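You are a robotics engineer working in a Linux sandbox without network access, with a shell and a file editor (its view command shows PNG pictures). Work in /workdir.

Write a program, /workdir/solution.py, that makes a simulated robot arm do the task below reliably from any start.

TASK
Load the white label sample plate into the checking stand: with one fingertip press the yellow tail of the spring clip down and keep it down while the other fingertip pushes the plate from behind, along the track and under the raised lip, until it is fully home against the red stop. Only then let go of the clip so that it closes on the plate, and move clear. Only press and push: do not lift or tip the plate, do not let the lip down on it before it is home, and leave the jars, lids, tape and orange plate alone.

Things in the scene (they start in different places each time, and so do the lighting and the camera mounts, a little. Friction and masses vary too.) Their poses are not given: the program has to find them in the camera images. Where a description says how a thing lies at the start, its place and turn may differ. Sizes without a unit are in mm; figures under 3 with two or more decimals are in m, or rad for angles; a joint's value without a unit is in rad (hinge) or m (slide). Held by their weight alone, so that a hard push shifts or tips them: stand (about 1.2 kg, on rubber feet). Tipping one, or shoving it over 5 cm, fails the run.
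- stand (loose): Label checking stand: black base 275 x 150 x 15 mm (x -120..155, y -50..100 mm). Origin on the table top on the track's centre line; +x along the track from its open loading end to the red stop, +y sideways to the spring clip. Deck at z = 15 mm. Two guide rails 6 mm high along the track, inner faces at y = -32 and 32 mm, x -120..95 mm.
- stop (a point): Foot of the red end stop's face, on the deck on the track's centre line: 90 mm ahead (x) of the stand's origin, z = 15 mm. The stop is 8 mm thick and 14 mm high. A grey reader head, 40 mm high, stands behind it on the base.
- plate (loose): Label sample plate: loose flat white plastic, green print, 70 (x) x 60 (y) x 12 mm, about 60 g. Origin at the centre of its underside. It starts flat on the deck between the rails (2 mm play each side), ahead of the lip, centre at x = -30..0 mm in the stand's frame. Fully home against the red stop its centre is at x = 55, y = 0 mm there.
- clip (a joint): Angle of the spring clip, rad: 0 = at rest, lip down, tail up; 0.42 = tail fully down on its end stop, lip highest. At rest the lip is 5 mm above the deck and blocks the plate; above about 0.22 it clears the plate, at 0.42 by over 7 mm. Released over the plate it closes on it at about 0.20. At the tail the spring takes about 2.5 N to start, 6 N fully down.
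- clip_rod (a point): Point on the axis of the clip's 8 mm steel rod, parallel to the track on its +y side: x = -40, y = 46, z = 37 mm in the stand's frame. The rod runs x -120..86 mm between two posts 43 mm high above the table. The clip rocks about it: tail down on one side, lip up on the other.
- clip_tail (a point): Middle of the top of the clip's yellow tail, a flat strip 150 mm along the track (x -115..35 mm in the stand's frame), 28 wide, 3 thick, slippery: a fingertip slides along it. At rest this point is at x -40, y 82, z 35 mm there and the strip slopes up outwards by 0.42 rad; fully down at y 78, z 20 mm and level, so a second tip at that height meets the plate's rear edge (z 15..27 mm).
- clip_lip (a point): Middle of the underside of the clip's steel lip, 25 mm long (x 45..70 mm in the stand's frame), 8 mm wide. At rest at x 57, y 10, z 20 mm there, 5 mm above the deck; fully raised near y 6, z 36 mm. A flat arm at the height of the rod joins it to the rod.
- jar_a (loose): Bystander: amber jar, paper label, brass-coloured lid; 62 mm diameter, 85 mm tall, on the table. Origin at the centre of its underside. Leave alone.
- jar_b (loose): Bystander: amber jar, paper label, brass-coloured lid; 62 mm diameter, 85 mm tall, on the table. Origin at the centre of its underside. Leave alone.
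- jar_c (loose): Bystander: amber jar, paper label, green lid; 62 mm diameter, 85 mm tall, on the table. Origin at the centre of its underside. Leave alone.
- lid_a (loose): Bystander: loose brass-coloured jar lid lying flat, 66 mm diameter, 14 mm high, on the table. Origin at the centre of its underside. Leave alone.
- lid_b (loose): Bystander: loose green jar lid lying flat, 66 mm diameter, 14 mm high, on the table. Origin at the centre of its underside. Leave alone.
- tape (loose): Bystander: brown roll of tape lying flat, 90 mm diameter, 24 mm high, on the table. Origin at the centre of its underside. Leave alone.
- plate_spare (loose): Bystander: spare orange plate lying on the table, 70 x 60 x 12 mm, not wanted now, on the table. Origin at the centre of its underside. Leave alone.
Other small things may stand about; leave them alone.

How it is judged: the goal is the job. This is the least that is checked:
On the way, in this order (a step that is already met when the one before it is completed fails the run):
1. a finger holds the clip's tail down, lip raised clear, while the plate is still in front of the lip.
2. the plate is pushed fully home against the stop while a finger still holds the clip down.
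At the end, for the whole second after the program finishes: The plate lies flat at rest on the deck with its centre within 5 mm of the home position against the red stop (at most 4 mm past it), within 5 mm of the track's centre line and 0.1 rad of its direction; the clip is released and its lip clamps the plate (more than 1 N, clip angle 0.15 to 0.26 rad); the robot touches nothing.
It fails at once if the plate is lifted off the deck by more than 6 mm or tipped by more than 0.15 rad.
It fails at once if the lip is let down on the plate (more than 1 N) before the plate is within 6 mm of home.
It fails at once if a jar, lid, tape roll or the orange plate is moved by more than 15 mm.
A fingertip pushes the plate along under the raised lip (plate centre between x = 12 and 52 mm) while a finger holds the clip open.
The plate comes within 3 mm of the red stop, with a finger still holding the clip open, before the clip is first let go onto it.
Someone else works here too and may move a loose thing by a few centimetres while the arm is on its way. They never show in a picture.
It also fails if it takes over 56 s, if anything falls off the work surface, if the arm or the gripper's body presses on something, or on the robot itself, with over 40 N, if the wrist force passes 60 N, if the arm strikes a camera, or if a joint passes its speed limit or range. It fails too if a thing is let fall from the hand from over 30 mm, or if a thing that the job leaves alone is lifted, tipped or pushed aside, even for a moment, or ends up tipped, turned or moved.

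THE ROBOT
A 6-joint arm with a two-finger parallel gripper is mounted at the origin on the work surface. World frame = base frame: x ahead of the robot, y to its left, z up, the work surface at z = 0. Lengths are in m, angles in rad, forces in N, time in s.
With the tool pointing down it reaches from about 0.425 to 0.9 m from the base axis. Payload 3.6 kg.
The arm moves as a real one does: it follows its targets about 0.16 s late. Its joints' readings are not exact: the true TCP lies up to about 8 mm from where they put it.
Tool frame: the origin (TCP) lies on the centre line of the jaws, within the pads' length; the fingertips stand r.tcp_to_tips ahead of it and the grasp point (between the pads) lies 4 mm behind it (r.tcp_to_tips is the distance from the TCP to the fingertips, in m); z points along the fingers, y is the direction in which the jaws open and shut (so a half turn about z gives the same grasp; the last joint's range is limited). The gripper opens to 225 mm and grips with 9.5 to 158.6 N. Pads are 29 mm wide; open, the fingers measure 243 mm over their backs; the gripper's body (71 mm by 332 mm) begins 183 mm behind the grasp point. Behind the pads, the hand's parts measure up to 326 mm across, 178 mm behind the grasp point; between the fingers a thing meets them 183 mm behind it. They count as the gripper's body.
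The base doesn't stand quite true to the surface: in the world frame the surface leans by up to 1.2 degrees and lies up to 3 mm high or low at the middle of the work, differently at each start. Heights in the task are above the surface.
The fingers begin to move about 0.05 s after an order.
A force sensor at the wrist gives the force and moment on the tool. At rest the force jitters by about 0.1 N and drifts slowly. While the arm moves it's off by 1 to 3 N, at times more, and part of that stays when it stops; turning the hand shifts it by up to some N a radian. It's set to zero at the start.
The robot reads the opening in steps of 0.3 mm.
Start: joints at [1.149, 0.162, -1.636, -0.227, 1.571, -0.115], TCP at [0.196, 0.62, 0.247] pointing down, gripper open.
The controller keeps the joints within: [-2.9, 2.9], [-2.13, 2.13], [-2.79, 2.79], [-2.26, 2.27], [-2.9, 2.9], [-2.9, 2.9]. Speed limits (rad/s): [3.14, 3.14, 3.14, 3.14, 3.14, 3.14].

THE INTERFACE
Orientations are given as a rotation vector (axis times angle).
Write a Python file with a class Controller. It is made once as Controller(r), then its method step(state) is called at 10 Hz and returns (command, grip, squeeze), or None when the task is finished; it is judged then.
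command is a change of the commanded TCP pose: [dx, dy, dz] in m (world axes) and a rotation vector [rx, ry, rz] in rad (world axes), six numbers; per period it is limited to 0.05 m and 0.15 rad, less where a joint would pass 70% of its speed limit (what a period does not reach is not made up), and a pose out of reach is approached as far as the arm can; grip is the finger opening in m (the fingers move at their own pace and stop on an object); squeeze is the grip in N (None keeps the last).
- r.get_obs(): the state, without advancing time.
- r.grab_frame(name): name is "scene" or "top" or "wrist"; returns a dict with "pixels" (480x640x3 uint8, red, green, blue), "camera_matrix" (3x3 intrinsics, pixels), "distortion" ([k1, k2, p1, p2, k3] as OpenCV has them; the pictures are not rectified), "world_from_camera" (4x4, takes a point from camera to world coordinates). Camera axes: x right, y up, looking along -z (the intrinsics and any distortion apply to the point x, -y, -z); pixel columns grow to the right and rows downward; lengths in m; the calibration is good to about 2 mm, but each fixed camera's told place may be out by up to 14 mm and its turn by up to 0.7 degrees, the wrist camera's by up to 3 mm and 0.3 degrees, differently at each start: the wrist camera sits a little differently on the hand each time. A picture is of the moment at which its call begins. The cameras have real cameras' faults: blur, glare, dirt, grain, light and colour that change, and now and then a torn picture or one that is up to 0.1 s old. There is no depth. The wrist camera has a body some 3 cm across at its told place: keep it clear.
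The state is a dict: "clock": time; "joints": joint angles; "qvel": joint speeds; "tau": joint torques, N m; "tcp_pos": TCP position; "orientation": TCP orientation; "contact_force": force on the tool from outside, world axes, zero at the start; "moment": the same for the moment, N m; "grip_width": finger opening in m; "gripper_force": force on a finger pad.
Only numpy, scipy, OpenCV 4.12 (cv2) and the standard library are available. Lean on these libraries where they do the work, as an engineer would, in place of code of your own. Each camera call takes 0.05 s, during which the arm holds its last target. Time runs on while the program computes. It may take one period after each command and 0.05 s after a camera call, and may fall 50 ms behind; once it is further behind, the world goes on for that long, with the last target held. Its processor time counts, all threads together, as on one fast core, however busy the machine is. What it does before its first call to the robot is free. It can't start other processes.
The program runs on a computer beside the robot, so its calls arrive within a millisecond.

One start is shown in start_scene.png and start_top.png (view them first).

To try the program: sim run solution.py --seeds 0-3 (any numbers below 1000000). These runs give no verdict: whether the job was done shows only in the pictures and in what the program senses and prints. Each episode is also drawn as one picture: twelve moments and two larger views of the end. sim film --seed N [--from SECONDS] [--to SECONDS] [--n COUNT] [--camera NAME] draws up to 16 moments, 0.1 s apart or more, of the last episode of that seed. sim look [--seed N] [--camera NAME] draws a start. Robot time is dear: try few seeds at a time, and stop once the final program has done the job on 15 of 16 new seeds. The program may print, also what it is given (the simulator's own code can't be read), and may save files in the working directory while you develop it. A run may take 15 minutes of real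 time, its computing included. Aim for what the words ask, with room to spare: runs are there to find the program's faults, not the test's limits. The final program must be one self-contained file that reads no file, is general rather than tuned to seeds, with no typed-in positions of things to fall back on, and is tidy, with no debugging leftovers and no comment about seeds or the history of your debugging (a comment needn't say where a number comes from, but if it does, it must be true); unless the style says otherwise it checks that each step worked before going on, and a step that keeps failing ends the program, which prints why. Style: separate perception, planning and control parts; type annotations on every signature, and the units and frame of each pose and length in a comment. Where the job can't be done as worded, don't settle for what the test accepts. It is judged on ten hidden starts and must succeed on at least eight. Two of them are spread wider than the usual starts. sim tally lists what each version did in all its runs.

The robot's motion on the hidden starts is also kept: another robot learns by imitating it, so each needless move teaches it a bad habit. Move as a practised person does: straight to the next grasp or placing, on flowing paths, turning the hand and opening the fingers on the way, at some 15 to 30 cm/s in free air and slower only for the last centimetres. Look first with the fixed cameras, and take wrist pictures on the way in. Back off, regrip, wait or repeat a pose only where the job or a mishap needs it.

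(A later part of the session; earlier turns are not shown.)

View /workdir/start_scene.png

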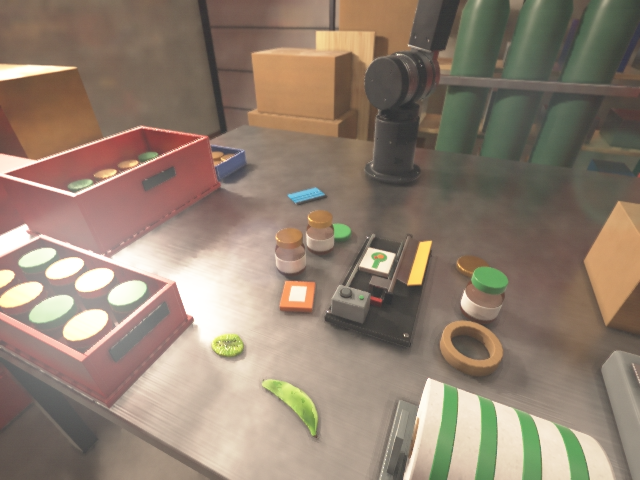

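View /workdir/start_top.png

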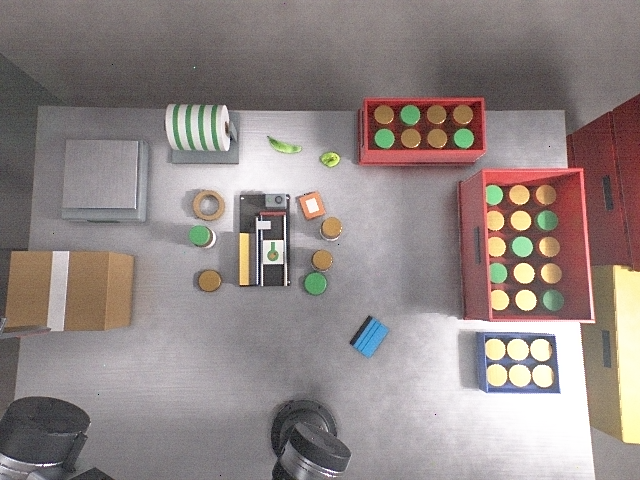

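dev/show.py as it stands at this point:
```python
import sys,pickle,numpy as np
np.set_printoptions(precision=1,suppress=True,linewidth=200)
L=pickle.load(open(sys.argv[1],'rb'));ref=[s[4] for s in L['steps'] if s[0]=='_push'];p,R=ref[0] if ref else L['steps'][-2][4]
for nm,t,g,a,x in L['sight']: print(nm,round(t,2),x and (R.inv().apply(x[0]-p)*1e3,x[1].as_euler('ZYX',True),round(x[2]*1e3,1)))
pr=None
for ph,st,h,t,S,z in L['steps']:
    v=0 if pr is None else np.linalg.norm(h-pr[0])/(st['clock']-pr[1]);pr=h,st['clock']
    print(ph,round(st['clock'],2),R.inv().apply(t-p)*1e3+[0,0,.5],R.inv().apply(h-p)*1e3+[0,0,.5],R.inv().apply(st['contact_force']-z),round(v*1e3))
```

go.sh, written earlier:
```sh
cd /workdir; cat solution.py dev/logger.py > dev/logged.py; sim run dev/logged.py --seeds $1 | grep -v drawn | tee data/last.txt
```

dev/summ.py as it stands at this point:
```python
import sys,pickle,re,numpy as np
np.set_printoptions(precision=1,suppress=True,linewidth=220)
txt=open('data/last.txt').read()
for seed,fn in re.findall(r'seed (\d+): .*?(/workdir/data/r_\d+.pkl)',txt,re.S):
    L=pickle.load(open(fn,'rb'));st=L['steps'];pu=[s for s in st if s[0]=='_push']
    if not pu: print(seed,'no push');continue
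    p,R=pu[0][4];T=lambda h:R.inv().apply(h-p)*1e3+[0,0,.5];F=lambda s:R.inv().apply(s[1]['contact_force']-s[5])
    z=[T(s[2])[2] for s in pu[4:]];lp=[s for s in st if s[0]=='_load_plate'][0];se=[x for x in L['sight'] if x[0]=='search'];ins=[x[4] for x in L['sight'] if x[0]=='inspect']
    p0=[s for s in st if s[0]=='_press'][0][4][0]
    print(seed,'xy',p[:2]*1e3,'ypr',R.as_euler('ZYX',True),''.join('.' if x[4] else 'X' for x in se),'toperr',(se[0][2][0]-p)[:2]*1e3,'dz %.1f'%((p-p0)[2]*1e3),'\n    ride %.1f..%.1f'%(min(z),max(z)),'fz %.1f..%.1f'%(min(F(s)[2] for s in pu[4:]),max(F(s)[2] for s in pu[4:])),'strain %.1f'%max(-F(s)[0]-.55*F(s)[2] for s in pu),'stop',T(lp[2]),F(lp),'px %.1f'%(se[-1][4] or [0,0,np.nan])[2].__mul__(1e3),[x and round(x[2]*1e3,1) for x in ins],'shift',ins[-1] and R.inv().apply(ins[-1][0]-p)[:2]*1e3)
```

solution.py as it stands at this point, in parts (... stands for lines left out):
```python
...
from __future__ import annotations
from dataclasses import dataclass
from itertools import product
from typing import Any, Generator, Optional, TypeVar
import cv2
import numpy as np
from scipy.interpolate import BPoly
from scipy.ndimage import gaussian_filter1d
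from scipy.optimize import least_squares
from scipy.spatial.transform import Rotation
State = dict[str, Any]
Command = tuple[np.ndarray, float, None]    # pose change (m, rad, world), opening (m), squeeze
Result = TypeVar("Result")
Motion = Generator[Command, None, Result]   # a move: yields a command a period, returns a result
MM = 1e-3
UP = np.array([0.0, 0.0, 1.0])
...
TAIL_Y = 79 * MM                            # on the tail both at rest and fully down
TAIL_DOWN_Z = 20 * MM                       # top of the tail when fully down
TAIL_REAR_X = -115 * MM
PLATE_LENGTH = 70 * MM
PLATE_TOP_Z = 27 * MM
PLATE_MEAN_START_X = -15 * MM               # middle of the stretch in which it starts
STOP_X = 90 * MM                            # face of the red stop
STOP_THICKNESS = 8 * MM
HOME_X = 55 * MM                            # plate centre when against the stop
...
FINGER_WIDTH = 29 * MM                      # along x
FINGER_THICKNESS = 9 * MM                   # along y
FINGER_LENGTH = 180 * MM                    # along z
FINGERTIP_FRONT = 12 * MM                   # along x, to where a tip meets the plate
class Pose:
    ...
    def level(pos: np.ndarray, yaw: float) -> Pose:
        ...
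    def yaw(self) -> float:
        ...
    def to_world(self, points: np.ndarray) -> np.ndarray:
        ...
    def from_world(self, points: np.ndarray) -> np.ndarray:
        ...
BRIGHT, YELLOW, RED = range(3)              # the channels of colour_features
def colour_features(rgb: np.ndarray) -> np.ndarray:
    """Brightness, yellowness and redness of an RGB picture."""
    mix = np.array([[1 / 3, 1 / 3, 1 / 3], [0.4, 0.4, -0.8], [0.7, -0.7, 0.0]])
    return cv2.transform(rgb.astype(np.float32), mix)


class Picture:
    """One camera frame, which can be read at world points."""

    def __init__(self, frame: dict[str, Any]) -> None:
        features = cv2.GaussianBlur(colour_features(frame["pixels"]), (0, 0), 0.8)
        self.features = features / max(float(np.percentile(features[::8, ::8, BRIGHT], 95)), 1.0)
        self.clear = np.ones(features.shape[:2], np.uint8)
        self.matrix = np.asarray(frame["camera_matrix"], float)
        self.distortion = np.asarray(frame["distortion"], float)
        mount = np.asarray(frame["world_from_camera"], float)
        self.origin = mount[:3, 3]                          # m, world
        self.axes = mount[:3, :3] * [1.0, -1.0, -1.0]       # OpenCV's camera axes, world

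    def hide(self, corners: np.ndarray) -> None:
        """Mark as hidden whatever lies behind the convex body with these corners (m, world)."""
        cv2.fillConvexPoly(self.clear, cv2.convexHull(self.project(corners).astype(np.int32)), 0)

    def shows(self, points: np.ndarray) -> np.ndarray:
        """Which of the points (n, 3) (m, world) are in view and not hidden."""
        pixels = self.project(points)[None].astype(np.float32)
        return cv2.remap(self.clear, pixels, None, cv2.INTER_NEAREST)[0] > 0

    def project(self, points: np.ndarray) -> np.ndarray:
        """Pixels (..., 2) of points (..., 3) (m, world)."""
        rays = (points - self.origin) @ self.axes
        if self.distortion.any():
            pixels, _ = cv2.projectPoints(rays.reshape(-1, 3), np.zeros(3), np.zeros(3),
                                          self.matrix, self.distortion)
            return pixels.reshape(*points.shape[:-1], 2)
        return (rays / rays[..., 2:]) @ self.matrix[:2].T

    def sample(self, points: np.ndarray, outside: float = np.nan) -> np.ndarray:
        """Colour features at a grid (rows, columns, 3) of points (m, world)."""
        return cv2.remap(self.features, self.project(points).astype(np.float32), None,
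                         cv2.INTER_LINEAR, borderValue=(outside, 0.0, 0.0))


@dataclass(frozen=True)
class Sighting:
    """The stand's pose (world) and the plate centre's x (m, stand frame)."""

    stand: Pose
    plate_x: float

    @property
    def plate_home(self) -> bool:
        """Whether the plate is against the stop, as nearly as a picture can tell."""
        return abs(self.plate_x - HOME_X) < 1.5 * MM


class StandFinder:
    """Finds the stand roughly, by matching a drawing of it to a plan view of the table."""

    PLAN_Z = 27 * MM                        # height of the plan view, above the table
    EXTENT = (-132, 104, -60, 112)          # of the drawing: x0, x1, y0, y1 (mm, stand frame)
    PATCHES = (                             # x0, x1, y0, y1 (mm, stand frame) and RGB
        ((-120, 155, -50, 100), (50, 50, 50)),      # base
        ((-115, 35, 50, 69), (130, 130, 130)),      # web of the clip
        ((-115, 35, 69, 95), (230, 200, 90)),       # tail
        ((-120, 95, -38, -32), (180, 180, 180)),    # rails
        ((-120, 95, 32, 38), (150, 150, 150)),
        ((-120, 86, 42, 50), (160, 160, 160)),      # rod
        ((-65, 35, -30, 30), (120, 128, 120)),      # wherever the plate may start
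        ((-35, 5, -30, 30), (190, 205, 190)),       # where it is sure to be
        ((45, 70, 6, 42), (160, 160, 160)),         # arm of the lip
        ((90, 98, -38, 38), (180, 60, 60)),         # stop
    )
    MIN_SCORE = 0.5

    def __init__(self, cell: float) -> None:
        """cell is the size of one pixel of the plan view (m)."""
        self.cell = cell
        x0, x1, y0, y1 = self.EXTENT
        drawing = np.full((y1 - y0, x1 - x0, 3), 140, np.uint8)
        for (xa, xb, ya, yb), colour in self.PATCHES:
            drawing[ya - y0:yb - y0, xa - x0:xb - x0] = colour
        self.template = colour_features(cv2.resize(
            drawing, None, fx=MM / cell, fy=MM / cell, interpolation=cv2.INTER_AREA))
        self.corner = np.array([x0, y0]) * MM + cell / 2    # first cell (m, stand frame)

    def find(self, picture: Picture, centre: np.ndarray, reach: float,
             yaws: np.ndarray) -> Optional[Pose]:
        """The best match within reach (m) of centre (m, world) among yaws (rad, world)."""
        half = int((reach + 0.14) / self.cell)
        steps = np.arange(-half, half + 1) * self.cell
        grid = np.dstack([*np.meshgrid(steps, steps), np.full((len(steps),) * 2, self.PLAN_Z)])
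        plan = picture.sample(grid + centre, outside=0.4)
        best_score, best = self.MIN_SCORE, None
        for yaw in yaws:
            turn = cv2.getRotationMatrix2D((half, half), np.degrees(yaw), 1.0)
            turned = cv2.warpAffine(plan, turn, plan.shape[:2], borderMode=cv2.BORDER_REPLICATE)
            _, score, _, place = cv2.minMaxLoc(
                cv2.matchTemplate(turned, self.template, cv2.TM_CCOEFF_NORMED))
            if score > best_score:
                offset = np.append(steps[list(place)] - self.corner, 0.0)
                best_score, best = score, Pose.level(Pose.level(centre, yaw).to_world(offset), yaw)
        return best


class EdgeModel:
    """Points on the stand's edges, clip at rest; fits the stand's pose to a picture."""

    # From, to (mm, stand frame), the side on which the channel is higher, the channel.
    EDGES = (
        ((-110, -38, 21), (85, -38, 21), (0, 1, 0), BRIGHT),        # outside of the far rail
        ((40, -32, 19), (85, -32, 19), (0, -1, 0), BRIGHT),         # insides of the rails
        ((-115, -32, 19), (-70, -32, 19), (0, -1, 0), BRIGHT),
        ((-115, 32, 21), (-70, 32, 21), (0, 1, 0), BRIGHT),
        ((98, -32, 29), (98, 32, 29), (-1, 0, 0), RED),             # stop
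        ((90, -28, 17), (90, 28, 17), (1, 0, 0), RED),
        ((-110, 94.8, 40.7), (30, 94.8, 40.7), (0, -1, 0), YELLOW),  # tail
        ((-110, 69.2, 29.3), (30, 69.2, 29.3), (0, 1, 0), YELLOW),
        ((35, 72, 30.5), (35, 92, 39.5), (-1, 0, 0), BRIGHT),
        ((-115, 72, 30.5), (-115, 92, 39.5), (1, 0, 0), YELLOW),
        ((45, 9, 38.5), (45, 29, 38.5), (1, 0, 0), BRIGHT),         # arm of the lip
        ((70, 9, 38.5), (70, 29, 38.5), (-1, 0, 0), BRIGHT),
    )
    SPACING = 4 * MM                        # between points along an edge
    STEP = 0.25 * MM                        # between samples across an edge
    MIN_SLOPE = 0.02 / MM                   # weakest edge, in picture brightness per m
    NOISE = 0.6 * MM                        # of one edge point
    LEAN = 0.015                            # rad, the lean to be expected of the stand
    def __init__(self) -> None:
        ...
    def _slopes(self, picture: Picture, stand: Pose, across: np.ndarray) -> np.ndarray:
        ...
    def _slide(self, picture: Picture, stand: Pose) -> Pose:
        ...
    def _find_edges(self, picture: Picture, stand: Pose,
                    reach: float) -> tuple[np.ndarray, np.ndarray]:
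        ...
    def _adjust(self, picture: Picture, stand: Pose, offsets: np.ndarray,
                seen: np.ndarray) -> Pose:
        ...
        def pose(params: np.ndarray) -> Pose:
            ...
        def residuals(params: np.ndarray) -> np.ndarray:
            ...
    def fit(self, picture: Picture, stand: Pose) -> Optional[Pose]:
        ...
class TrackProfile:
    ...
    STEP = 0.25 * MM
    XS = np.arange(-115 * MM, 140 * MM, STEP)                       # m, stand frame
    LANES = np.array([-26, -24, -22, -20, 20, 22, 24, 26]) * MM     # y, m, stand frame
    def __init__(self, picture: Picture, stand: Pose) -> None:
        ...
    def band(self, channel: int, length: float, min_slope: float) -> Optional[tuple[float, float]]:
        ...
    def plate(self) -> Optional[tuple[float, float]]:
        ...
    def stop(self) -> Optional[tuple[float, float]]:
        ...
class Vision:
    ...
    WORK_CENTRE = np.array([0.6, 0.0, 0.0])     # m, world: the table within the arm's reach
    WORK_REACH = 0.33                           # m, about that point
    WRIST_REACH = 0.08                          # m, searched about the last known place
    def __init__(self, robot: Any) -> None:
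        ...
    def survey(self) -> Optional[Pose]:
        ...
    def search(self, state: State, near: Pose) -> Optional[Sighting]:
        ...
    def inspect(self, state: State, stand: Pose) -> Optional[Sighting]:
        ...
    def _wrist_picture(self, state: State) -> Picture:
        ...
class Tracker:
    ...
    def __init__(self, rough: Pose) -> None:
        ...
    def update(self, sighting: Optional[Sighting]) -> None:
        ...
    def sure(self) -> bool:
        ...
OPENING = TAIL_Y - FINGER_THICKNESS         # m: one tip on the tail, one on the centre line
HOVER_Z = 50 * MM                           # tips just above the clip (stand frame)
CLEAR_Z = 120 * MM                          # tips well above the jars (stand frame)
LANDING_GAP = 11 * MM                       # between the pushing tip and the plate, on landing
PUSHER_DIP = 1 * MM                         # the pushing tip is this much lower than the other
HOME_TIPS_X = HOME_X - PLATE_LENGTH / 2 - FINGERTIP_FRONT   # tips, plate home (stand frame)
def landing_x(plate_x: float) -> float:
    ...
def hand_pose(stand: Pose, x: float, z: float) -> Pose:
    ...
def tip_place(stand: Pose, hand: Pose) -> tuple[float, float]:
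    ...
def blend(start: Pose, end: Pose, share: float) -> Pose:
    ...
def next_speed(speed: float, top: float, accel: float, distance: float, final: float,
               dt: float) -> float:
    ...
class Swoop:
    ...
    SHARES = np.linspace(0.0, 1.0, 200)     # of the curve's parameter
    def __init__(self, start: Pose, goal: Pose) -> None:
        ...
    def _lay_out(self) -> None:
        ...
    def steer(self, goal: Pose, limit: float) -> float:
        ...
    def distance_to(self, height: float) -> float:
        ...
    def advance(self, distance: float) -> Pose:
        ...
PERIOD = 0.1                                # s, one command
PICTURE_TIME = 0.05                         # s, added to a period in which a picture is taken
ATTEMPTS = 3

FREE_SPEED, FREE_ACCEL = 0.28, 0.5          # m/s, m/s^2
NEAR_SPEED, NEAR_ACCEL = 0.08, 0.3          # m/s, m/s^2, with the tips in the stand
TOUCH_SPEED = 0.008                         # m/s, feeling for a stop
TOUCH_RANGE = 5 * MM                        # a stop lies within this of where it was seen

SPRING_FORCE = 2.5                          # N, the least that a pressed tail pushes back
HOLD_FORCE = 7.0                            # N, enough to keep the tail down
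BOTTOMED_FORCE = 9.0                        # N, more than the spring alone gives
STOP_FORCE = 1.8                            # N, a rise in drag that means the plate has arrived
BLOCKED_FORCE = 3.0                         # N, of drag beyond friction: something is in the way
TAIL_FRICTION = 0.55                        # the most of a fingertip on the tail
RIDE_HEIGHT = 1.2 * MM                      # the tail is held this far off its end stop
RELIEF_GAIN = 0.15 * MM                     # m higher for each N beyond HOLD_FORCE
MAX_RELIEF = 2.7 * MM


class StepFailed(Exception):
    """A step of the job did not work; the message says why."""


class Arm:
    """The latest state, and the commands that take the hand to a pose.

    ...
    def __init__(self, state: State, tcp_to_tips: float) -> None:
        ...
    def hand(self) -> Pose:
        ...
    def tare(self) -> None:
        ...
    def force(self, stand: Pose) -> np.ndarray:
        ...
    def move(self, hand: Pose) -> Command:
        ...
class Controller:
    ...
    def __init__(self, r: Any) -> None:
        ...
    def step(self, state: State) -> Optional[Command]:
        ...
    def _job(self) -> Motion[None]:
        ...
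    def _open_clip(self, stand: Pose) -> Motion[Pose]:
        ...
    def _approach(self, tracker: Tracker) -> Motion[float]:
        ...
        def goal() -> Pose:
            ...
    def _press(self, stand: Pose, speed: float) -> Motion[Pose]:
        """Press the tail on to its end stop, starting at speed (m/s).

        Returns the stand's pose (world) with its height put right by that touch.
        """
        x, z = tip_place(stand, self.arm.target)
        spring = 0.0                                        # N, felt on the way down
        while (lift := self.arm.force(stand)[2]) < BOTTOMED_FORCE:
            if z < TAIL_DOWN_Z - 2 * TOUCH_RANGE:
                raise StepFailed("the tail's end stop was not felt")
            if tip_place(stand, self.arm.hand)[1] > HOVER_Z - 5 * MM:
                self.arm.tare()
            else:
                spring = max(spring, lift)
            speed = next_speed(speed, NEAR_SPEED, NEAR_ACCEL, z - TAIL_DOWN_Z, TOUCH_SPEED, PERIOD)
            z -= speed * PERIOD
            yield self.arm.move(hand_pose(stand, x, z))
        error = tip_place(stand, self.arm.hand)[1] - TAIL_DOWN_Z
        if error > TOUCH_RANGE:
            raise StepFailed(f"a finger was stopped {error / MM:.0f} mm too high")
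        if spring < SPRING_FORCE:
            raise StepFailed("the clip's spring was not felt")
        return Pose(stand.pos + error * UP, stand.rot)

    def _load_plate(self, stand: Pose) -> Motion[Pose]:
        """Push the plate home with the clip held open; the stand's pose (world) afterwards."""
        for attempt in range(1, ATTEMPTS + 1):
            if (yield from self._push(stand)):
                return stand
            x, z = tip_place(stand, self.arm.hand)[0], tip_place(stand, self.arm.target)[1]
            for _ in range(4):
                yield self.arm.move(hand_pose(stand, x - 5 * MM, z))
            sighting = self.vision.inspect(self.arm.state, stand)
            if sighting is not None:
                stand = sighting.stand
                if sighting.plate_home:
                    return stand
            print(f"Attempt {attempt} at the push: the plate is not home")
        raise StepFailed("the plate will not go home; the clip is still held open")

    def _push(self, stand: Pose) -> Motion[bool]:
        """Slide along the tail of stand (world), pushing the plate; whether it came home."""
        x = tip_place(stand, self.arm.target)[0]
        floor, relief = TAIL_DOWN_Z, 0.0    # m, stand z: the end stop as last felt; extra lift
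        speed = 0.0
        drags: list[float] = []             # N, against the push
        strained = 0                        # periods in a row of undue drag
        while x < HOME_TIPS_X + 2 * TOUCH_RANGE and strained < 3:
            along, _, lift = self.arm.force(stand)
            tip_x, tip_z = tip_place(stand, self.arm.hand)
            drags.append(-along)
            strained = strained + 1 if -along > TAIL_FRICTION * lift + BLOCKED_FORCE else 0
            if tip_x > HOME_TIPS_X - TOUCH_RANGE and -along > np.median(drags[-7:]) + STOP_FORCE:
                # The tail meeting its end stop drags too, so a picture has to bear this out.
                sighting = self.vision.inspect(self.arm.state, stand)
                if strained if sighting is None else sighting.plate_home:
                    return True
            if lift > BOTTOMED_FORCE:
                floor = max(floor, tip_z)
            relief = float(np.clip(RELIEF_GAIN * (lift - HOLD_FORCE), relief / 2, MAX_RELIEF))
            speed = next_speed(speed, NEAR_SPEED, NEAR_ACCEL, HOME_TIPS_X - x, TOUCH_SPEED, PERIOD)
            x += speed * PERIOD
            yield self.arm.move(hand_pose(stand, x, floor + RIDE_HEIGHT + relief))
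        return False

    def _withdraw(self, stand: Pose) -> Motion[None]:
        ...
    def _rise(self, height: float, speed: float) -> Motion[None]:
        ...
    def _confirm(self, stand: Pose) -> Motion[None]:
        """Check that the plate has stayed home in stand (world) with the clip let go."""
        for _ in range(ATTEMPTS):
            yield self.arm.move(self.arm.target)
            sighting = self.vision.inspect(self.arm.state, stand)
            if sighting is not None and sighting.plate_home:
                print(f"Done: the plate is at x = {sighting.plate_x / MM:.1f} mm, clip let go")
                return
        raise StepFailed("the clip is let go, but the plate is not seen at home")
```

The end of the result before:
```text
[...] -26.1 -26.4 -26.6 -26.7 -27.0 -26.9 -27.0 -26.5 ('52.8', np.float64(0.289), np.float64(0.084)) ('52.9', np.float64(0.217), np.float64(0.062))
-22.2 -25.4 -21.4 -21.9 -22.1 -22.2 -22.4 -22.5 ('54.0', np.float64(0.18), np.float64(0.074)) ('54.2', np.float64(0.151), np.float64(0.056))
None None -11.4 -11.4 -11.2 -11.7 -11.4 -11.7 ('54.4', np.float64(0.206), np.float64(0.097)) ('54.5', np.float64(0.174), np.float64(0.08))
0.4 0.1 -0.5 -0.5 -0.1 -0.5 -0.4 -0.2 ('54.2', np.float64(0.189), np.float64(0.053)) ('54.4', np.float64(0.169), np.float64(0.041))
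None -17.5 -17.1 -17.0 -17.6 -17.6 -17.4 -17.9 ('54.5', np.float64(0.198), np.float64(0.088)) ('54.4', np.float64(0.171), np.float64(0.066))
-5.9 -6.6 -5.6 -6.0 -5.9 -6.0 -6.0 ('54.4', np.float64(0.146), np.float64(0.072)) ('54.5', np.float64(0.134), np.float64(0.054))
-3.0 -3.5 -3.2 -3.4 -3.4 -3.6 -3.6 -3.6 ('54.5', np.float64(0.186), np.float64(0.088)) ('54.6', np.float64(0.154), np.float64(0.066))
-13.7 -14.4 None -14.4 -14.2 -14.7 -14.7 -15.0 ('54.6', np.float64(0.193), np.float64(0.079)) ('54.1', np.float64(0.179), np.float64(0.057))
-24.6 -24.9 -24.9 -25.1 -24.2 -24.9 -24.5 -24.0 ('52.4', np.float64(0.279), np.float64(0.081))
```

```bash
cd /workdir; python3 - <<'E'
s=open('solution.py').read()
def rep(a,b):
    global s
    assert s.count(a)==1,a
    s=s.replace(a,b)
rep('''    def plate_home(self) -> bool:
        """Whether the plate is against the stop, as nearly as a picture can tell."""
        return abs(self.plate_x - HOME_X) < 1.5 * MM
''','''    def gap(self) -> float:
        """How far (m, along the track) the plate is from home."""
        return abs(HOME_X - self.plate_x)
''')
rep("MAX_RELIEF = 2.7 * MM\n","MAX_RELIEF = 2.7 * MM\nCLOSED_GAP = 1.5 * MM                       # a gap to the stop that a picture cannot tell from none\nPUSHED_GAP = 2.5 * MM                       # the same, allowing more where a firm push has ended\n")
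rep("""            if tip_x > HOME_TIPS_X - TOUCH_RANGE and -along > np.median(drags[-7:]) + STOP_FORCE:
""","""            resisted = strained or -along > np.median(drags[-7:]) + STOP_FORCE
            if resisted and tip_x > HOME_TIPS_X - TOUCH_RANGE:
""")
rep("""                if strained if sighting is None else sighting.plate_home:
""","""                if sighting is not None and sighting.gap < CLOSED_GAP:
                    return True
                if strained > 1 and (sighting is None or sighting.gap < PUSHED_GAP):
""")
rep("                if sighting.plate_home:","                if sighting.gap < PUSHED_GAP:")
rep("sighting.plate_home","sighting.gap < PUSHED_GAP")
rep('''f"Done: the plate is at x = {sighting.plate_x / MM:.1f} mm, clip let go"''','''f"Done: clip let go, plate seen {sighting.gap / MM:.1f} mm from home"''')
open('solution.py','w').write(s)
E
sed -i "s/s\[0\]=='_load_plate'\]\[0\]/s[0] in('_load_plate','_withdraw')][0]/" dev/summ.py
sh dev/go.sh 3,5,11,12,13,14 | grep -v -e printed -e /workdir; python3 dev/summ.py
```

```text
seed 3: ran (9.4 s)
  peaks (forces smoothed over 0.04 s; joint_speed as a share of its limit): {'wrist_N': 27.02, 'joint_speed': 0.36}
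    Done: clip let go, plate seen 0.5 mm from home
seed 5: ran (8.15 s)
  peaks (forces smoothed over 0.04 s; joint_speed as a share of its limit): {'wrist_N': 25.29, 'joint_speed': 0.34}
    Done: clip let go, plate seen 0.8 mm from home
seed 11: ran (9.55 s)
  peaks (forces smoothed over 0.04 s; joint_speed as a share of its limit): {'wrist_N': 27.21, 'joint_speed': 0.36}
    Done: clip let go, plate seen 0.6 mm from home
seed 12: ran (8.81 s, 0.06 s of it while the program computed)
  peaks (forces smoothed over 0.04 s; joint_speed as a share of its limit): {'wrist_N': 26.38, 'joint_speed': 0.32}
    Done: clip let go, plate seen 0.6 mm from home
seed 13: ran (8.32 s, 0.07 s of it while the program computed)
  peaks (forces smoothed over 0.04 s; joint_speed as a share of its limit): {'wrist_N': 25.96, 'joint_speed': 0.32}
    Done: clip let go, plate seen 0.5 mm from home
seed 14: ran (9.35 s)
  peaks (forces smoothed over 0.04 s; joint_speed as a share of its limit): {'wrist_N': 24.38, 'joint_speed': 0.32}
    Done: clip let go, plate seen 0.6 mm from home
6 run
3 xy [523.5  -8.2] ypr [ 3.7  0.  -0.1] ........ toperr [ 10.8 -12.3] dz -3.3 
    ride 20.4..22.7 fz 6.2..19.9 strain -0.6 stop [ 7.9 37.6 21.9] [-13.3  -0.8  19.3] px -26.5 [52.1, 54.2, 54.5] shift [1. 0.]
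5 xy [463.7  80.1] ypr [12.2  0.6 -0.2] ........ toperr [ 8.7 -6.6] dz 0.6 
    ride 20.6..23.1 fz 4.4..10.2 strain 1.7 stop [ 5.8 37.2 22.8] [-12.5   1.   14.1] px -22.4 [54.1, 54.2] shift [ 1.3 -0. ]
11 xy [470.4 -49.9] ypr [-18.7   0.2  -0.2] ........ toperr [-4.7 -9. ] dz -3.1 
    ride 20.8..22.1 fz 4.5..9.0 strain 2.0 stop [10.8 40.  21.8] [-7.1  0.7  8.1] px -24.5 [54.6, 54.4] shift [1.4 0. ]
12 xy [465.9 109.5] ypr [-12.6   0.5  -0.3] ........ toperr [10.3  3.2] dz -6.0 
    ride 20.5..22.0 fz 5.0..15.5 strain 1.5 stop [ 5.8 40.6 21.9] [-9.4  0.8 11.5] px -18.6 [54.1, 54.4] shift [0.9 0. ]
13 xy [506.1 162.9] ypr [-1.2  0.6 -0.4] ........ toperr [19.4  5.6] dz -3.5 
    ride 20.4..22.2 fz 4.8..7.8 strain 0.5 stop [ 5.9 40.2 20.3] [-7.5  0.  11.6] px -7.7 [54.5, 54.5] shift [ 1.3 -0. ]
14 xy [ 525.1 -122.5] ypr [14.7 -0.1 -0.8] X....... toperr [1.8 7.3] dz -1.7 
    ride 20.5..21.9 fz 5.3..8.6 strain 1.5 stop [ 8.2 38.4 20.5] [-8.8  0.8 12.4] px -10.1 [54.4, 54.4] shift [0.6 0. ]
```

```bash
cd /workdir; F=($(grep -o '/workdir/data/r_.*' data/last.txt)); python3 dev/show.py ${F[3]} | grep -v -e _approach -e _rise;python3 dev/show.py ${F[0]} | grep -v -e _approach -e _rise -e _press; cat > dev/bias.py <<'E'
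import sys,pickle;sys.path.insert(0,'.')
from solution import *
np.set_printoptions(precision=1,suppress=True,linewidth=220)
class R:
    tcp_to_tips=.008
    def grab_frame(s,n): return s.f
r=R();V=Vision(r);E=V.model;ims=[]
for fn in sys.argv[1:]:
    L=pickle.load(open(fn,'rb'));W=[f for f in L['frames'] if f[0]=='wrist'];pu=[s for s in L['steps'] if s[0]=='_push'][0][4]
    k=[i for i,x in enumerate(L['sight']) if x[0]=='search'][-1];n,f,st=W[k];r.f=f;y=V.search(st,Pose(*pu));P=V._wrist_picture(st)
    o,seen=E._find_edges(P,y.stand,.002);o=np.where(seen,o*1e3,np.nan);i=0;m=[]
    for e in E.EDGES:
        c=2+int(np.linalg.norm(np.diff(np.array(e[:2])*MM,axis=0))/E.SPACING);m.append(np.nanmedian(o[i:i+c]) if seen[i:i+c].any() else np.nan);i+=c
    print('%.1f'%((y.stand.pos-pu[0])[2]*1e3),np.array(m),f['camera_matrix'][0,0].round(1),np.diff(TrackProfile(P,y.stand).plate())*1e3,np.array([(x[4][0]-pu[0])[2]*1e3 for x in L['sight'] if x[0]=='search' and x[4]]))
    ims.append(cv2.resize(f['pixels'][:400,200:480],None,fx=2,fy=2))
cv2.imwrite('pics/z.png',np.hstack(ims[-4:])[...,::-1])
E
python3 dev/bias.py $(ls data/r_*|head -13) ${F[@]}
```

View /workdir/pics/z.png

```text
search 1.61 (array([-3. , -1.7,  2.9]), array([-13. ,   0.4,  -0.2]), -19.1)
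search 1.76 (array([-3.1, -2.4,  5.4]), array([-13.6,   0.1,  -2. ]), -18.5)
search 1.91 (array([-2.5, -2.3,  6.4]), array([-13.6,   0.1,  -2.5]), -18.5)
search 2.06 (array([-1.1, -1.3,  7. ]), array([-13.3,  -0.1,  -2.1]), -18.9)
search 2.21 (array([-0.3, -0.5,  6.7]), array([-12.9,   0.1,  -1.4]), -19.0)
search 2.36 (array([ 0. , -0.3,  5.9]), array([-12.7,   0.2,  -1.3]), -19.0)
search 2.51 (array([-0.1, -0. ,  6. ]), array([-12.6,   0.5,  -0.3]), -18.9)
search 2.66 (array([-0.1,  0. ,  6.9]), array([-12.6,   0.6,  -0.1]), -18.6)
inspect 6.11 (array([ 1.4,  0. , -0. ]), array([-12.6,   0.5,  -0.3]), 54.1)
inspect 7.46 (array([0.9, 0. , 0. ]), array([-12.6,   0.5,  -0.3]), 54.4)
_press 2.66 [-77.4  39.5  51.1] [-77.3  42.5  83.1] [0. 0. 0.] 170
_press 2.81 [-77.4  39.5  43.1] [-75.6  40.4  66.4] [0. 0. 0.] 113
_press 2.91 [-77.4  39.5  35.5] [-75.2  39.9  58.8] [0. 0. 0.] 76
_press 3.01 [-77.4  39.5  30.4] [-75.   39.6  51. ] [ 0.3  0.1 -0.2] 78
_press 3.11 [-77.4  39.5  27.4] [-75.   39.5  43.4] [ 0.1  0.7 -0.9] 75
_press 3.21 [-77.4  39.5  26.2] [-75.1  39.5  37.3] [ 0.   0.3 -0.2] 61
_press 3.31 [-77.4  39.5  25.4] [-75.1  39.6  32.8] [ 1.5 -1.6  2.9] 45
_press 3.41 [-77.4  39.5  24.6] [-75.5  39.4  29.8] [ 2.1 -1.4  3.7] 31
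_press 3.51 [-77.4  39.5  23.8] [-76.1  39.5  27.7] [ 1.4 -1.7  4.2] 22
_press 3.61 [-77.4  39.5  23. ] [-76.6  39.6  26.2] [ 1.9 -1.8  4.5] 15
_press 3.71 [-77.4  39.5  22.2] [-76.8  39.6  25.1] [ 1.8 -2.   5.1] 12
_press 3.81 [-77.4  39.5  21.4] [-77.   39.6  24.1] [ 1.4 -2.2  4.8] 11
_press 3.91 [-77.4  39.5  20.6] [-77.1  39.6  23.2] [ 1.1 -2.3  5.4] 9
_press 4.01 [-77.4  39.5  19.8] [-77.2  39.6  22.3] [ 0.5 -1.8  5.7] 8
_press 4.11 [-77.4  39.5  19. ] [-77.2  39.6  21.5] [ 0.2 -1.6  5.9] 8
_press 4.21 [-77.4  39.5  18.2] [-77.2  39.6  20.7] [ 0.1 -2.   6.3] 8
_push 4.31 [-74.4  39.5  22. ] [-77.1  39.6  20. ] [-2.8 -3.9 12.3] 7
_push 4.41 [-68.4  39.5  23.3] [-77.   39.7  19.6] [-8.3 -7.3 21.1] 4
_push 4.51 [-60.4  39.5  23.7] [-77.   39.5  19.5] [-8.5 -4.3 23.6] 2
_push 4.61 [-52.4  39.5  22.4] [-74.9  39.8  20.2] [-4.8  1.9  6. ] 22
_push 4.71 [-44.4  39.5  21.8] [-68.   39.9  21.4] [-2.8  0.8  5.1] 70
_push 4.81 [-36.4  39.5  21.5] [-60.3  40.   21.1] [-3.1  0.5  5. ] 77
_push 4.91 [-28.4  39.5  22.6] [-52.5  40.   20.5] [-7.7  0.6 12.8] 78
_push 5.01 [-20.4  39.5  23. ] [-44.2  40.5  20.6] [-8.7  1.  15.5] 84
_push 5.11 [-12.4  39.5  22.7] [-36.3  40.6  20.9] [-6.7  0.7 11. ] 79
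_push 5.21 [-4.4 39.5 22.4] [-28.4  40.5  21.2] [-4.8  0.8  7.8] 79
_push 5.31 [ 1.7 39.5 23.2] [-20.4  40.6  21.3] [-7.2  0.5 12. ] 80
_push 5.41 [ 5.6 39.5 23.8] [-12.3  40.8  21.3] [-8.7  1.  15.4] 80
_push 5.51 [ 7.5 39.5 23.5] [-5.6 40.8 21.6] [-5.4  1.1 10.8] 68
_push 5.61 [ 8.3 39.5 23.1] [-0.8 40.6 21.9] [-2.8  0.7  5.9] 48
_push 5.71 [ 9.1 39.5 23. ] [ 2.1 40.6 21.9] [-4.2  0.6  8.4] 29
_push 5.81 [ 9.9 39.5 23.9] [ 3.7 40.7 21.8] [-7.1  0.2 12.8] 16
_push 5.91 [10.7 39.5 23.8] [ 4.7 40.8 21.8] [-7.2  0.4 12.1] 11
_push 6.01 [11.5 39.5 23.4] [ 5.3 40.7 22. ] [-5.8  1.2  8.8] 5
_withdraw 6.11 [ 2.8 39.5 23.4] [ 5.8 40.6 21.9] [-9.4  0.8 11.5] 5
_withdraw 6.26 [ 1.8 39.5 24.4] [ 6.2 40.6 21.7] [-14.1  -0.9  21.2] 3
_withdraw 6.36 [ 1.8 39.5 27.4] [ 5.7 40.3 22. ] [4.9 3.  9.6] 7
_withdraw 6.46 [ 1.8 39.5 32.4] [ 3.8 39.7 22.4] [0.9 1.8 2.6] 20
_confirm 7.36 [  1.1  39.1 120.4] [ -2.1  38.4 112.1] [-0.2  0.5  1.3] 69
end 7.46 [  1.1  39.1 120.4] [ -0.9  38.7 116.9] [0.2 0.9 1.4] 49
search 2.15 (array([-3. , -1.1,  2.3]), array([ 3. , -0.3, -0.6]), -26.1)
search 2.3 (array([-2.3, -0.4,  2.8]), array([ 3.1, -0.1, -0.9]), -26.2)
search 2.45 (array([-1. ,  0.4,  4.6]), array([ 3.4, -1.2, -0.7]), -26.7)
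search 2.6 (array([0. , 0.8, 5.6]), array([ 3.6, -1.5, -0.4]), -26.9)
search 2.75 (array([0.6, 0.7, 5.4]), array([ 3.7, -1.6, -0.2]), -27.1)
search 2.9 (array([0.5, 0.6, 6.4]), array([ 4.1, -0.8,  0.1]), -26.9)
search 3.05 (array([-0.2,  0. ,  3.2]), array([ 3.5,  0.2, -0.2]), -26.5)
search 3.2 (array([-0. , -0.1,  3.3]), array([ 3.7,  0. , -0.1]), -26.5)
inspect 6.25 (array([ 0.6,  0. , -0. ]), array([ 3.7,  0. , -0.1]), 52.1)
inspect 6.7 (array([ 0.8, -0. , -0. ]), array([ 3.7,  0. , -0.1]), 54.2)
inspect 8.05 (array([1., 0., 0.]), array([ 3.7,  0. , -0.1]), 54.5)
_push 4.55 [-82.4  39.5  21.8] [-84.7  39.3  20. ] [-0.1 -3.3 11.1] 8
_push 4.65 [-76.4  39.5  23.1] [-84.5  39.2  19.6] [-5.6 -3.3 19.9] 4
_push 4.75 [-68.4  39.5  23.3] [-84.5  39.2  19.6] [-5.9 -3.3 21.2] 1
_push 4.85 [-60.4  39.5  22.3] [-82.1  39.3  20.4] [-2.5  0.8  5.6] 25
_push 4.95 [-52.4  39.5  21.7] [-75.2  38.6  21.4] [-2.  -0.1  6.4] 70
_push 5.05 [-44.4  39.5  21.5] [-67.5  38.2  21.2] [-1.5 -0.7  6.4] 77
_push 5.15 [-36.4  39.5  21.3] [-59.6  38.1  20.6] [-2.2 -0.4  7.6] 79
_push 5.25 [-28.4  39.5  23.3] [-51.5  37.9  20.4] [-7.9 -0.6 18.1] 82
_push 5.35 [-20.4  39.5  23.6] [-43.3  37.9  20.5] [-8.5  0.  19.6] 82
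_push 5.45 [-12.4  39.5  22.7] [-35.5  37.8  21.2] [-1.3 -0.2  6.7] 78
_push 5.55 [-4.4 39.5 22.2] [-27.6  37.8  21.7] [-1.1 -0.6  6.2] 79
_push 5.65 [ 1.7 39.5 22. ] [-19.5  37.7  21.5] [-1.5 -0.3  7.3] 81
_push 5.75 [ 5.6 39.5 24.4] [-11.5  37.6  21.2] [-8.2 -0.  19.9] 81
_push 5.85 [ 7.5 39.5 24.5] [-4.5 37.5 21.4] [-8.6 -0.1 19.9] 70
_push 5.95 [ 8.3 39.5 23.5] [ 0.1 37.6 22.1] [-0.7 -0.1  6.3] 46
_push 6.05 [ 9.1 39.5 23. ] [ 2.9 37.5 22.7] [-1.  -0.3  6.7] 29
_push 6.15 [ 9.9 39.5 22.8] [ 4.4 37.5 22.3] [-1.7 -1.1  7.2] 15
_push 6.25 [10.7 39.5 24.4] [ 5.1 37.5 21.7] [-7.8 -1.8 17.4] 9
_push 6.4 [11.5 39.5 24.4] [ 6.3 37.5 21.7] [-8.1 -0.1 17.3] 8
_push 6.5 [12.3 39.5 23.6] [ 7.1 37.5 22.1] [-1.9  0.1  6.3] 9
_push 6.6 [13.1 39.5 23.2] [ 7.6 37.6 22.4] [-2.5  0.4  7.3] 6
_withdraw 6.7 [ 4.9 39.5 23.2] [ 7.9 37.6 21.9] [-13.3  -0.8  19.3] 6
_withdraw 6.85 [ 3.9 39.5 24.2] [ 8.8 37.6 21.8] [-12.5  -1.   22.5] 6
_withdraw 6.95 [ 3.9 39.5 27.2] [ 8.  37.8 21.9] [ 6.1 -0.9 10.3] 9
_withdraw 7.05 [ 3.9 39.5 32.2] [ 5.5 38.2 22.1] [3.  0.  5.2] 25
_confirm 7.95 [  3.9  39.3 120.4] [  0.8  39.4 112.3] [ 1.  -0.1  2.5] 71
end 8.05 [  3.9  39.3 120.4] [  2.   39.7 117. ] [ 1.5 -0.5  2.4] 49
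1.1 [ 0.   0.3  0.5 -0.5  nan -0.2  0.3  0.8 -0.2  0.8 -0.2  0. ] 487.6 [70.] [-2.2 -3.8 -0.3 -0.2  1.4  1.2  1.4  1. ]
2.0 [ 0.  -0.2  0.  -0.5  1.   0.8  0.3  0.5 -0.5  0.3  0.   0.3] 487.6 [70.5] [ 2.1  2.7 -3.5  2.3  2.2  1.8  1.9]
0.9 [ 0.   0.3  0.5 -0.5  nan -0.5  0.3  0.8 -0.2  0.8 -0.2  0. ] 487.6 [70.] [-2.7 -4.  -0.6 -7.5  0.9  1.4  1.4  0.9]
-0.1 [ 0.   0.   0.  -0.5  0.3  1.8  0.3  1.3 -0.2  0.5  0.3  0.3] 487.6 [69.8] [ 1.3  1.4  2.3  2.4  1.8  1.8  0.4 -0.1]
2.9 [-0.1 -0.2 -0.2 -1.   nan  nan  0.3  1.   0.   0.9  0.   0.3] 487.6 [69.8] [ 1.8  2.6  4.2  5.   5.1  4.9 -1.4  3.3]
-0.7 [ 0.   0.   0.3 -1.   nan -0.1  0.3  0.8  0.   0.3  0.   0. ] 487.6 [69.5] [-2.9  3.3  1.  -0.1  0.2 -0.5 -0.9 -0.8]
0.0 [-0.2 -0.2 -0.2 -0.2  1.5  0.5  0.3  1.   0.   0.3  0.   0.8] 487.6 [70.] [ 2.9  2.2  1.2  1.7 -0.3  0. ]
3.0 [ 0.   0.   0.3 -0.2  1.   0.6  0.5  1.  -0.5  0.   0.   0.3] 487.6 [70.] [ 1.6  2.2  3.2  5.   3.9 -5.7  3.3  3. ]
0.4 [ 0.   0.   0.  -0.5  nan  0.3  0.5  0.8  0.   0.8 -0.5  1. ] 487.6 [70.] [-1.2 -0.5 -0.3  1.6  1.7  1.4  0.4]
3.1 [ 0.   0.   0.  -1.   0.5  0.3  0.3  0.8 -0.2  0.5  0.   0.3] 487.6 [69.5] [ 0.6 -0.3  4.9  3.6  4.1  3.6  3. ]
2.2 [-0.2 -0.2 -0.2 -0.5  1.3  0.5  0.3  1.  -0.2  0.8  0.   0.5] 487.6 [69.8] [0.8 1.4 2.6 3.6 3.  2.4 2.4 2.3]
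-0.6 [ 0.  -0.2 -0.2 -0.7  nan  0.3  0.3  0.5  0.   1.5 -0.5  1. ] 487.6 [70.] [-0.7 -0.1  1.4  0.4  1.2  0.4 -0.5]
3.6 [ 0.  -0.2  0.  -1.   nan  0.   0.5  0.5  0.   nan  0.   0. ] 487.6 [69.5] [2.8 3.3 4.1 4.4 6.9 2.9 3.4 3.6]
3.3 [-0.2 -0.2 -0.2 -1.   nan  nan  0.3  1.   0.   0.9  0.3  0.3] 487.6 [69.5] [2.3 2.8 4.6 5.6 5.4 6.4 3.2 3.3]
-0.6 [ 0.   0.   0.3 -1.2  nan  0.   0.3  0.8  0.   0.5  0.  -0.2] 487.6 [69.8] [-2.9 -2.4  0.4 -0.6 -0.2 -0.5 -0.7 -0.6]
3.3 [ 0.  -0.2  0.  -0.7  nan  nan  0.3  0.8  0.   1.8  0.   0.3] 487.6 [69.5] [2.5 3.1 4.  4.3 3.4 2.8 3.1 3.3]
6.8 [ 0.   0.   0.  -1.2  nan  0.   0.5  0.8 -0.2  1.8  0.   0. ] 487.6 [69.3] [2.9 5.5 6.4 7.  6.7 5.9 6.  6.9]
3.6 [ 0.   0.  -0.2 -0.7  1.   0.4  0.5  1.  -0.5  1.   0.   0.3] 487.6 [69.5] [ 1.2  2.1  2.8  5.   6.  -3.6  4.   3.5]
1.0 [ 0.   0.3  0.3 -1.5  0.3  0.5  0.   0.3  0.   1.5  0.   0. ] 487.6 [69.] [-1.7  0.6  2.5  1.4  1.7  1.8  1. ]
```

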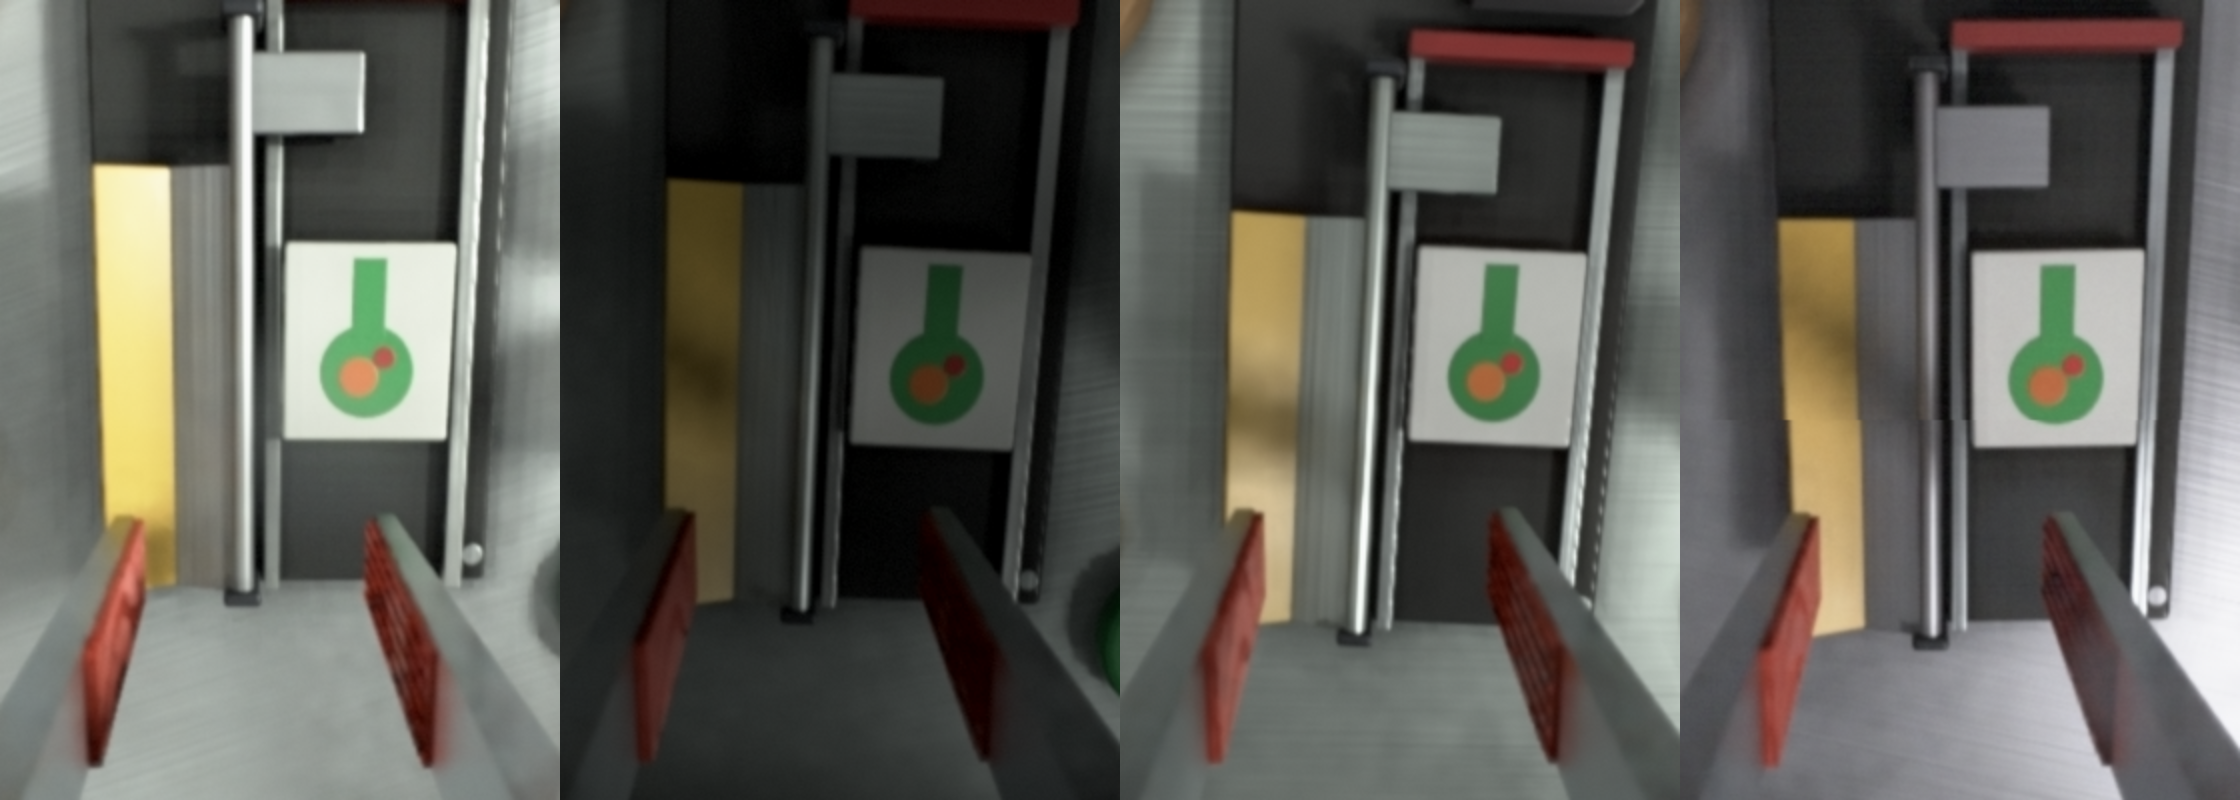

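```bash
cd /workdir; python3 - <<'E'
s=open('solution.py').read()
def rep(a,b):
    global s
    assert s.count(a)==1,a
    s=s.replace(a,b)
rep("((-110, -38, 21), (85, -38, 21), (0, 1, 0), BRIGHT),        #","((-110, -38.5, 21), (85, -38.5, 21), (0, 1, 0), BRIGHT),    #")
rep("TAIL_DOWN_Z - 2 * TOUCH_RANGE","TAIL_DOWN_Z - 3 * TOUCH_RANGE")
rep("TOUCH_RANGE = 5 * MM                        # a stop lies within this of where it was seen","TOUCH_RANGE = 5 * MM                        # a stop is expected within this of where it was seen")
open('solution.py','w').write(s)
E
python3 dev/bias.py $(ls data/r_*|head -19) | cut -c1-100; cat > dev/top.py <<'E'
import sys,pickle,glob;sys.path.insert(0,'.')
from solution import *
import solution
F=StandFinder(.007);mm=cv2.minMaxLoc;sc=[]
def spy(a): r=mm(a);sc.append(r[1]);return r
cv2.minMaxLoc=spy
Y=np.radians(np.arange(-90,91,6))
def t(f):
    sc.clear();s=F.find(Picture(f),Vision.WORK_CENTRE,.33,Y);a=np.array(sc);k=a.argmax();return '%.2f/%.2f'%(a[k],a[np.abs(np.arange(len(a))-k)>4].max())
fs=[pickle.load(open(fn,'rb'))['frames'][0][1] for fn in sorted(glob.glob('data/r_*'))]
print(*[t(f) for f in fs])
print('overexposed',*[t({**f,'pixels':(f['pixels']*1.6+30).clip(0,255).astype(np.uint8)}) for f in fs])
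print('dark+noise',*[t({**f,'pixels':(f['pixels']*.2+np.random.randn(480,640,3)*5).clip(0,255).astype(np.uint8)}) for f in fs])
print('scene',*[t(pickle.load(open(fn,'rb'))[0]['scene']) for fn in glob.glob('data/p1*')])
E
python3 dev/top.py
cat > dev/fault.py <<'E'

_L=Controller
class Controller(_L):
    def __init__(s,r):
        super().__init__(r);R=s.vision.robot;g=R.grab_frame;o=r.grab_frame('top')['pixels'];s.t=0
        s.mode=MODES[SEEDKEY(o)] if False else MODE
        def grab(n):
            f=dict(g(n));T=np.eye(4);t=s.t
            if s.mode=='moved' and t<2.75:
                c=np.array([.55,0,0]);T[:3,:3]=Rotation.from_euler('z',.2).as_matrix();T[:3,3]=c-T[:3,:3]@c+[.03,-.03,0]
            if s.mode=='blind' and n=='wrist' and t<5.5: f['pixels']=f['pixels']*0+90
            if s.mode=='miss' and t<4: T[1,3]=.022
            if s.mode=='short' and t<4: T[0,3]=-.016
            f['world_from_camera']=T@f['world_from_camera'];return f
        R.grab_frame=grab
    def step(s,st): s.t=st['clock'];return super().step(st)
E
for m in moved blind miss short; do (cat solution.py dev/logger.py dev/fault.py; echo "MODE='$m'") > dev/f_$m.py; echo $m; sim run dev/f_$m.py --seeds 6 | tee data/f_$m.txt | grep -v -e printed -e '1 run'; done
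```

```text
0.0 [ 0.1  0.8  1.  -0.7  nan -0.2  0.3  0.5 -0.2  0.3 -0.2  0. ] 487.6 [70.] [-2.2 -3.8 -0.3 -0.2  
0.9 [ 0.   0.   0.5 -1.   0.5  1.3  0.3  0.3 -0.5  0.   0.   0.3] 487.6 [70.5] [ 2.1  2.7 -3.5  2.3 
-0.3 [ 0.3  0.8  1.  -0.7  nan -0.2  0.3  0.8 -0.2  0.3 -0.2  0. ] 487.6 [70.3] [-2.7 -4.  -0.6 -7.5
-0.8 [ 0.   0.3  0.3 -0.7  0.3  1.8  0.3  1.  -0.2  0.3  0.3  0.3] 487.6 [70.] [ 1.3  1.4  2.3  2.4 
2.1 [ 0.   0.3  0.  -1.2  nan  nan  0.3  0.8  0.   0.5  0.3  0.3] 487.6 [69.8] [ 1.8  2.6  4.2  5.  
-1.5 [ 0.3  0.5  0.8 -1.2  nan  0.   0.3  0.5  0.   0.   0.   0. ] 487.6 [69.8] [-2.9  3.3  1.  -0.1
-1.5 [ 0.   0.   0.3 -0.7  0.5  1.5  0.1  0.8 -0.2  0.3  0.3  0.3] 487.6 [70.3] [ 2.9  2.2  1.2  1.7
2.1 [ 0.   0.3  0.5 -1.   0.5  1.3  0.5  0.8 -0.2  0.   0.   0. ] 487.6 [70.3] [ 1.6  2.2  3.2  5.  
-0.4 [ 0.   0.3  0.5 -0.7  nan  0.3  0.5  0.5  0.   0.4 -0.5  1. ] 487.6 [70.] [-1.2 -0.5 -0.3  1.6 
2.2 [ 0.   0.3  0.4 -1.   0.5  0.4  0.3  0.5 -0.2  0.3  0.   0.3] 487.6 [69.8] [ 0.6 -0.3  4.9  3.6 
1.4 [ 0.   0.   0.  -0.7  1.   0.5  0.3  1.  -0.2  0.3  0.   0.5] 487.6 [70.] [0.8 1.4 2.6 3.6 3.  2
-1.5 [ 0.   0.   0.3 -1.   nan  0.3  0.3  0.3  0.   0.8 -0.5  1. ] 487.6 [70.5] [-0.7 -0.1  1.4  0.4
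2.3 [ 0.   0.   0.3 -1.2  nan -0.2  0.3  0.5 -0.2  1.8  0.   0. ] 487.6 [69.5] [2.8 3.3 4.1 4.4 6.9 
2.3 [ 0.   0.   0.3 -1.   nan  nan  0.3  0.5 -0.2  1.5  0.   0.3] 487.6 [69.8] [2.5 3.1 4.  4.3 3.4 
-1.5 [ 0.   0.5  0.8 -1.2  nan  0.   0.3  0.5  0.   0.   0.  -0.2] 487.6 [69.8] [-2.9 -2.4  0.4 -0.6
5.8 [ 0.   0.3  0.3 -1.5  nan  0.   0.4  0.5  0.   1.4  0.   0. ] 487.6 [69.5] [2.9 5.5 6.4 7.  6.7 
2.5 [ 0.   0.3  0.  -1.2  nan  nan  0.3  0.8  0.   0.5  0.3  0.3] 487.6 [69.8] [2.3 2.8 4.6 5.6 5.4 
2.7 [ 0.   0.3  0.3 -1.2  0.8  0.5  0.5  0.8 -0.2  0.5  0.   0.3] 487.6 [69.8] [ 1.2  2.1  2.8  5.  
-0.4 [ 0.   0.5  0.8 -1.5  0.3  0.3  0.   0.3  0.   0.8  0.   0. ] 487.6 [69.3] [-1.7  0.6  2.5  1.4
0.83/0.44 0.69/0.46 0.83/0.44 0.66/0.45 0.67/0.39 0.74/0.41 0.68/0.41 0.76/0.45 0.72/0.44 0.79/0.41 0.78/0.41 0.69/0.43 0.72/0.40 0.72/0.40 0.74/0.41 0.80/0.38 0.67/0.39 0.72/0.39 0.70/0.45
overexposed 0.63/0.38 0.42/0.37 0.63/0.38 0.64/0.40 0.59/0.39 0.76/0.40 0.58/0.37 0.73/0.41 0.61/0.33 0.72/0.37 0.68/0.36 0.65/0.42 0.55/0.34 0.55/0.34 0.76/0.40 0.78/0.38 0.59/0.39 0.72/0.39 0.70/0.47
dark+noise 0.81/0.43 0.68/0.44 0.81/0.43 0.65/0.40 0.66/0.38 0.72/0.40 0.67/0.39 0.75/0.44 0.71/0.39 0.78/0.39 0.77/0.39 0.68/0.42 0.71/0.39 0.71/0.40 0.72/0.39 0.78/0.36 0.66/0.38 0.67/0.37 0.68/0.44
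scene 0.52/0.42 0.55/0.47 0.45/0.43
moved
seed 6: ran (8.9 s)
  peaks (forces smoothed over 0.04 s; joint_speed as a share of its limit): {'wrist_N': 27.09, 'joint_speed': 0.33}
    Done: clip let go, plate seen 0.1 mm from home
    /workdir/data/r_1799215516830813338.pkl
seed 6 drawn, picture: /workdir/pics/film_25_6.png
blind
seed 6: ran (12.37 s, 0.07 s of it while the program computed)
  peaks (forces smoothed over 0.04 s; joint_speed as a share of its limit): {'wrist_N': 23.55, 'joint_speed': 0.3}
    Attempt 1 at the clip: the wrist camera gives no steady view of the stand and plate
    Done: clip let go, plate seen 0.5 mm from home
    /workdir/data/r_1799215546124737972.pkl
seed 6 drawn, picture: /workdir/pics/film_26_6.png
miss
seed 6: ran (12.6 s)
  peaks (forces smoothed over 0.04 s; joint_speed as a share of its limit): {'wrist_N': 26.68, 'joint_speed': 0.33}
    Attempt 1 at the clip: the clip's spring was not felt
    Done: clip let go, plate seen 0.3 mm from home
    /workdir/data/r_1799215570918513095.pkl
seed 6 drawn, picture: /workdir/pics/film_27_6.png
short
seed 6: ran (10.6 s)
  peaks (forces smoothed over 0.04 s; joint_speed as a share of its limit): {'wrist_N': 29.59, 'joint_speed': 0.32}
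    Attempt 1 at the push: the plate is not home
    Done: clip let go, plate seen 0.5 mm from home
    /workdir/data/r_1799215589259087868.pkl
seed 6 drawn, picture: /workdir/pics/film_28_6.png
```

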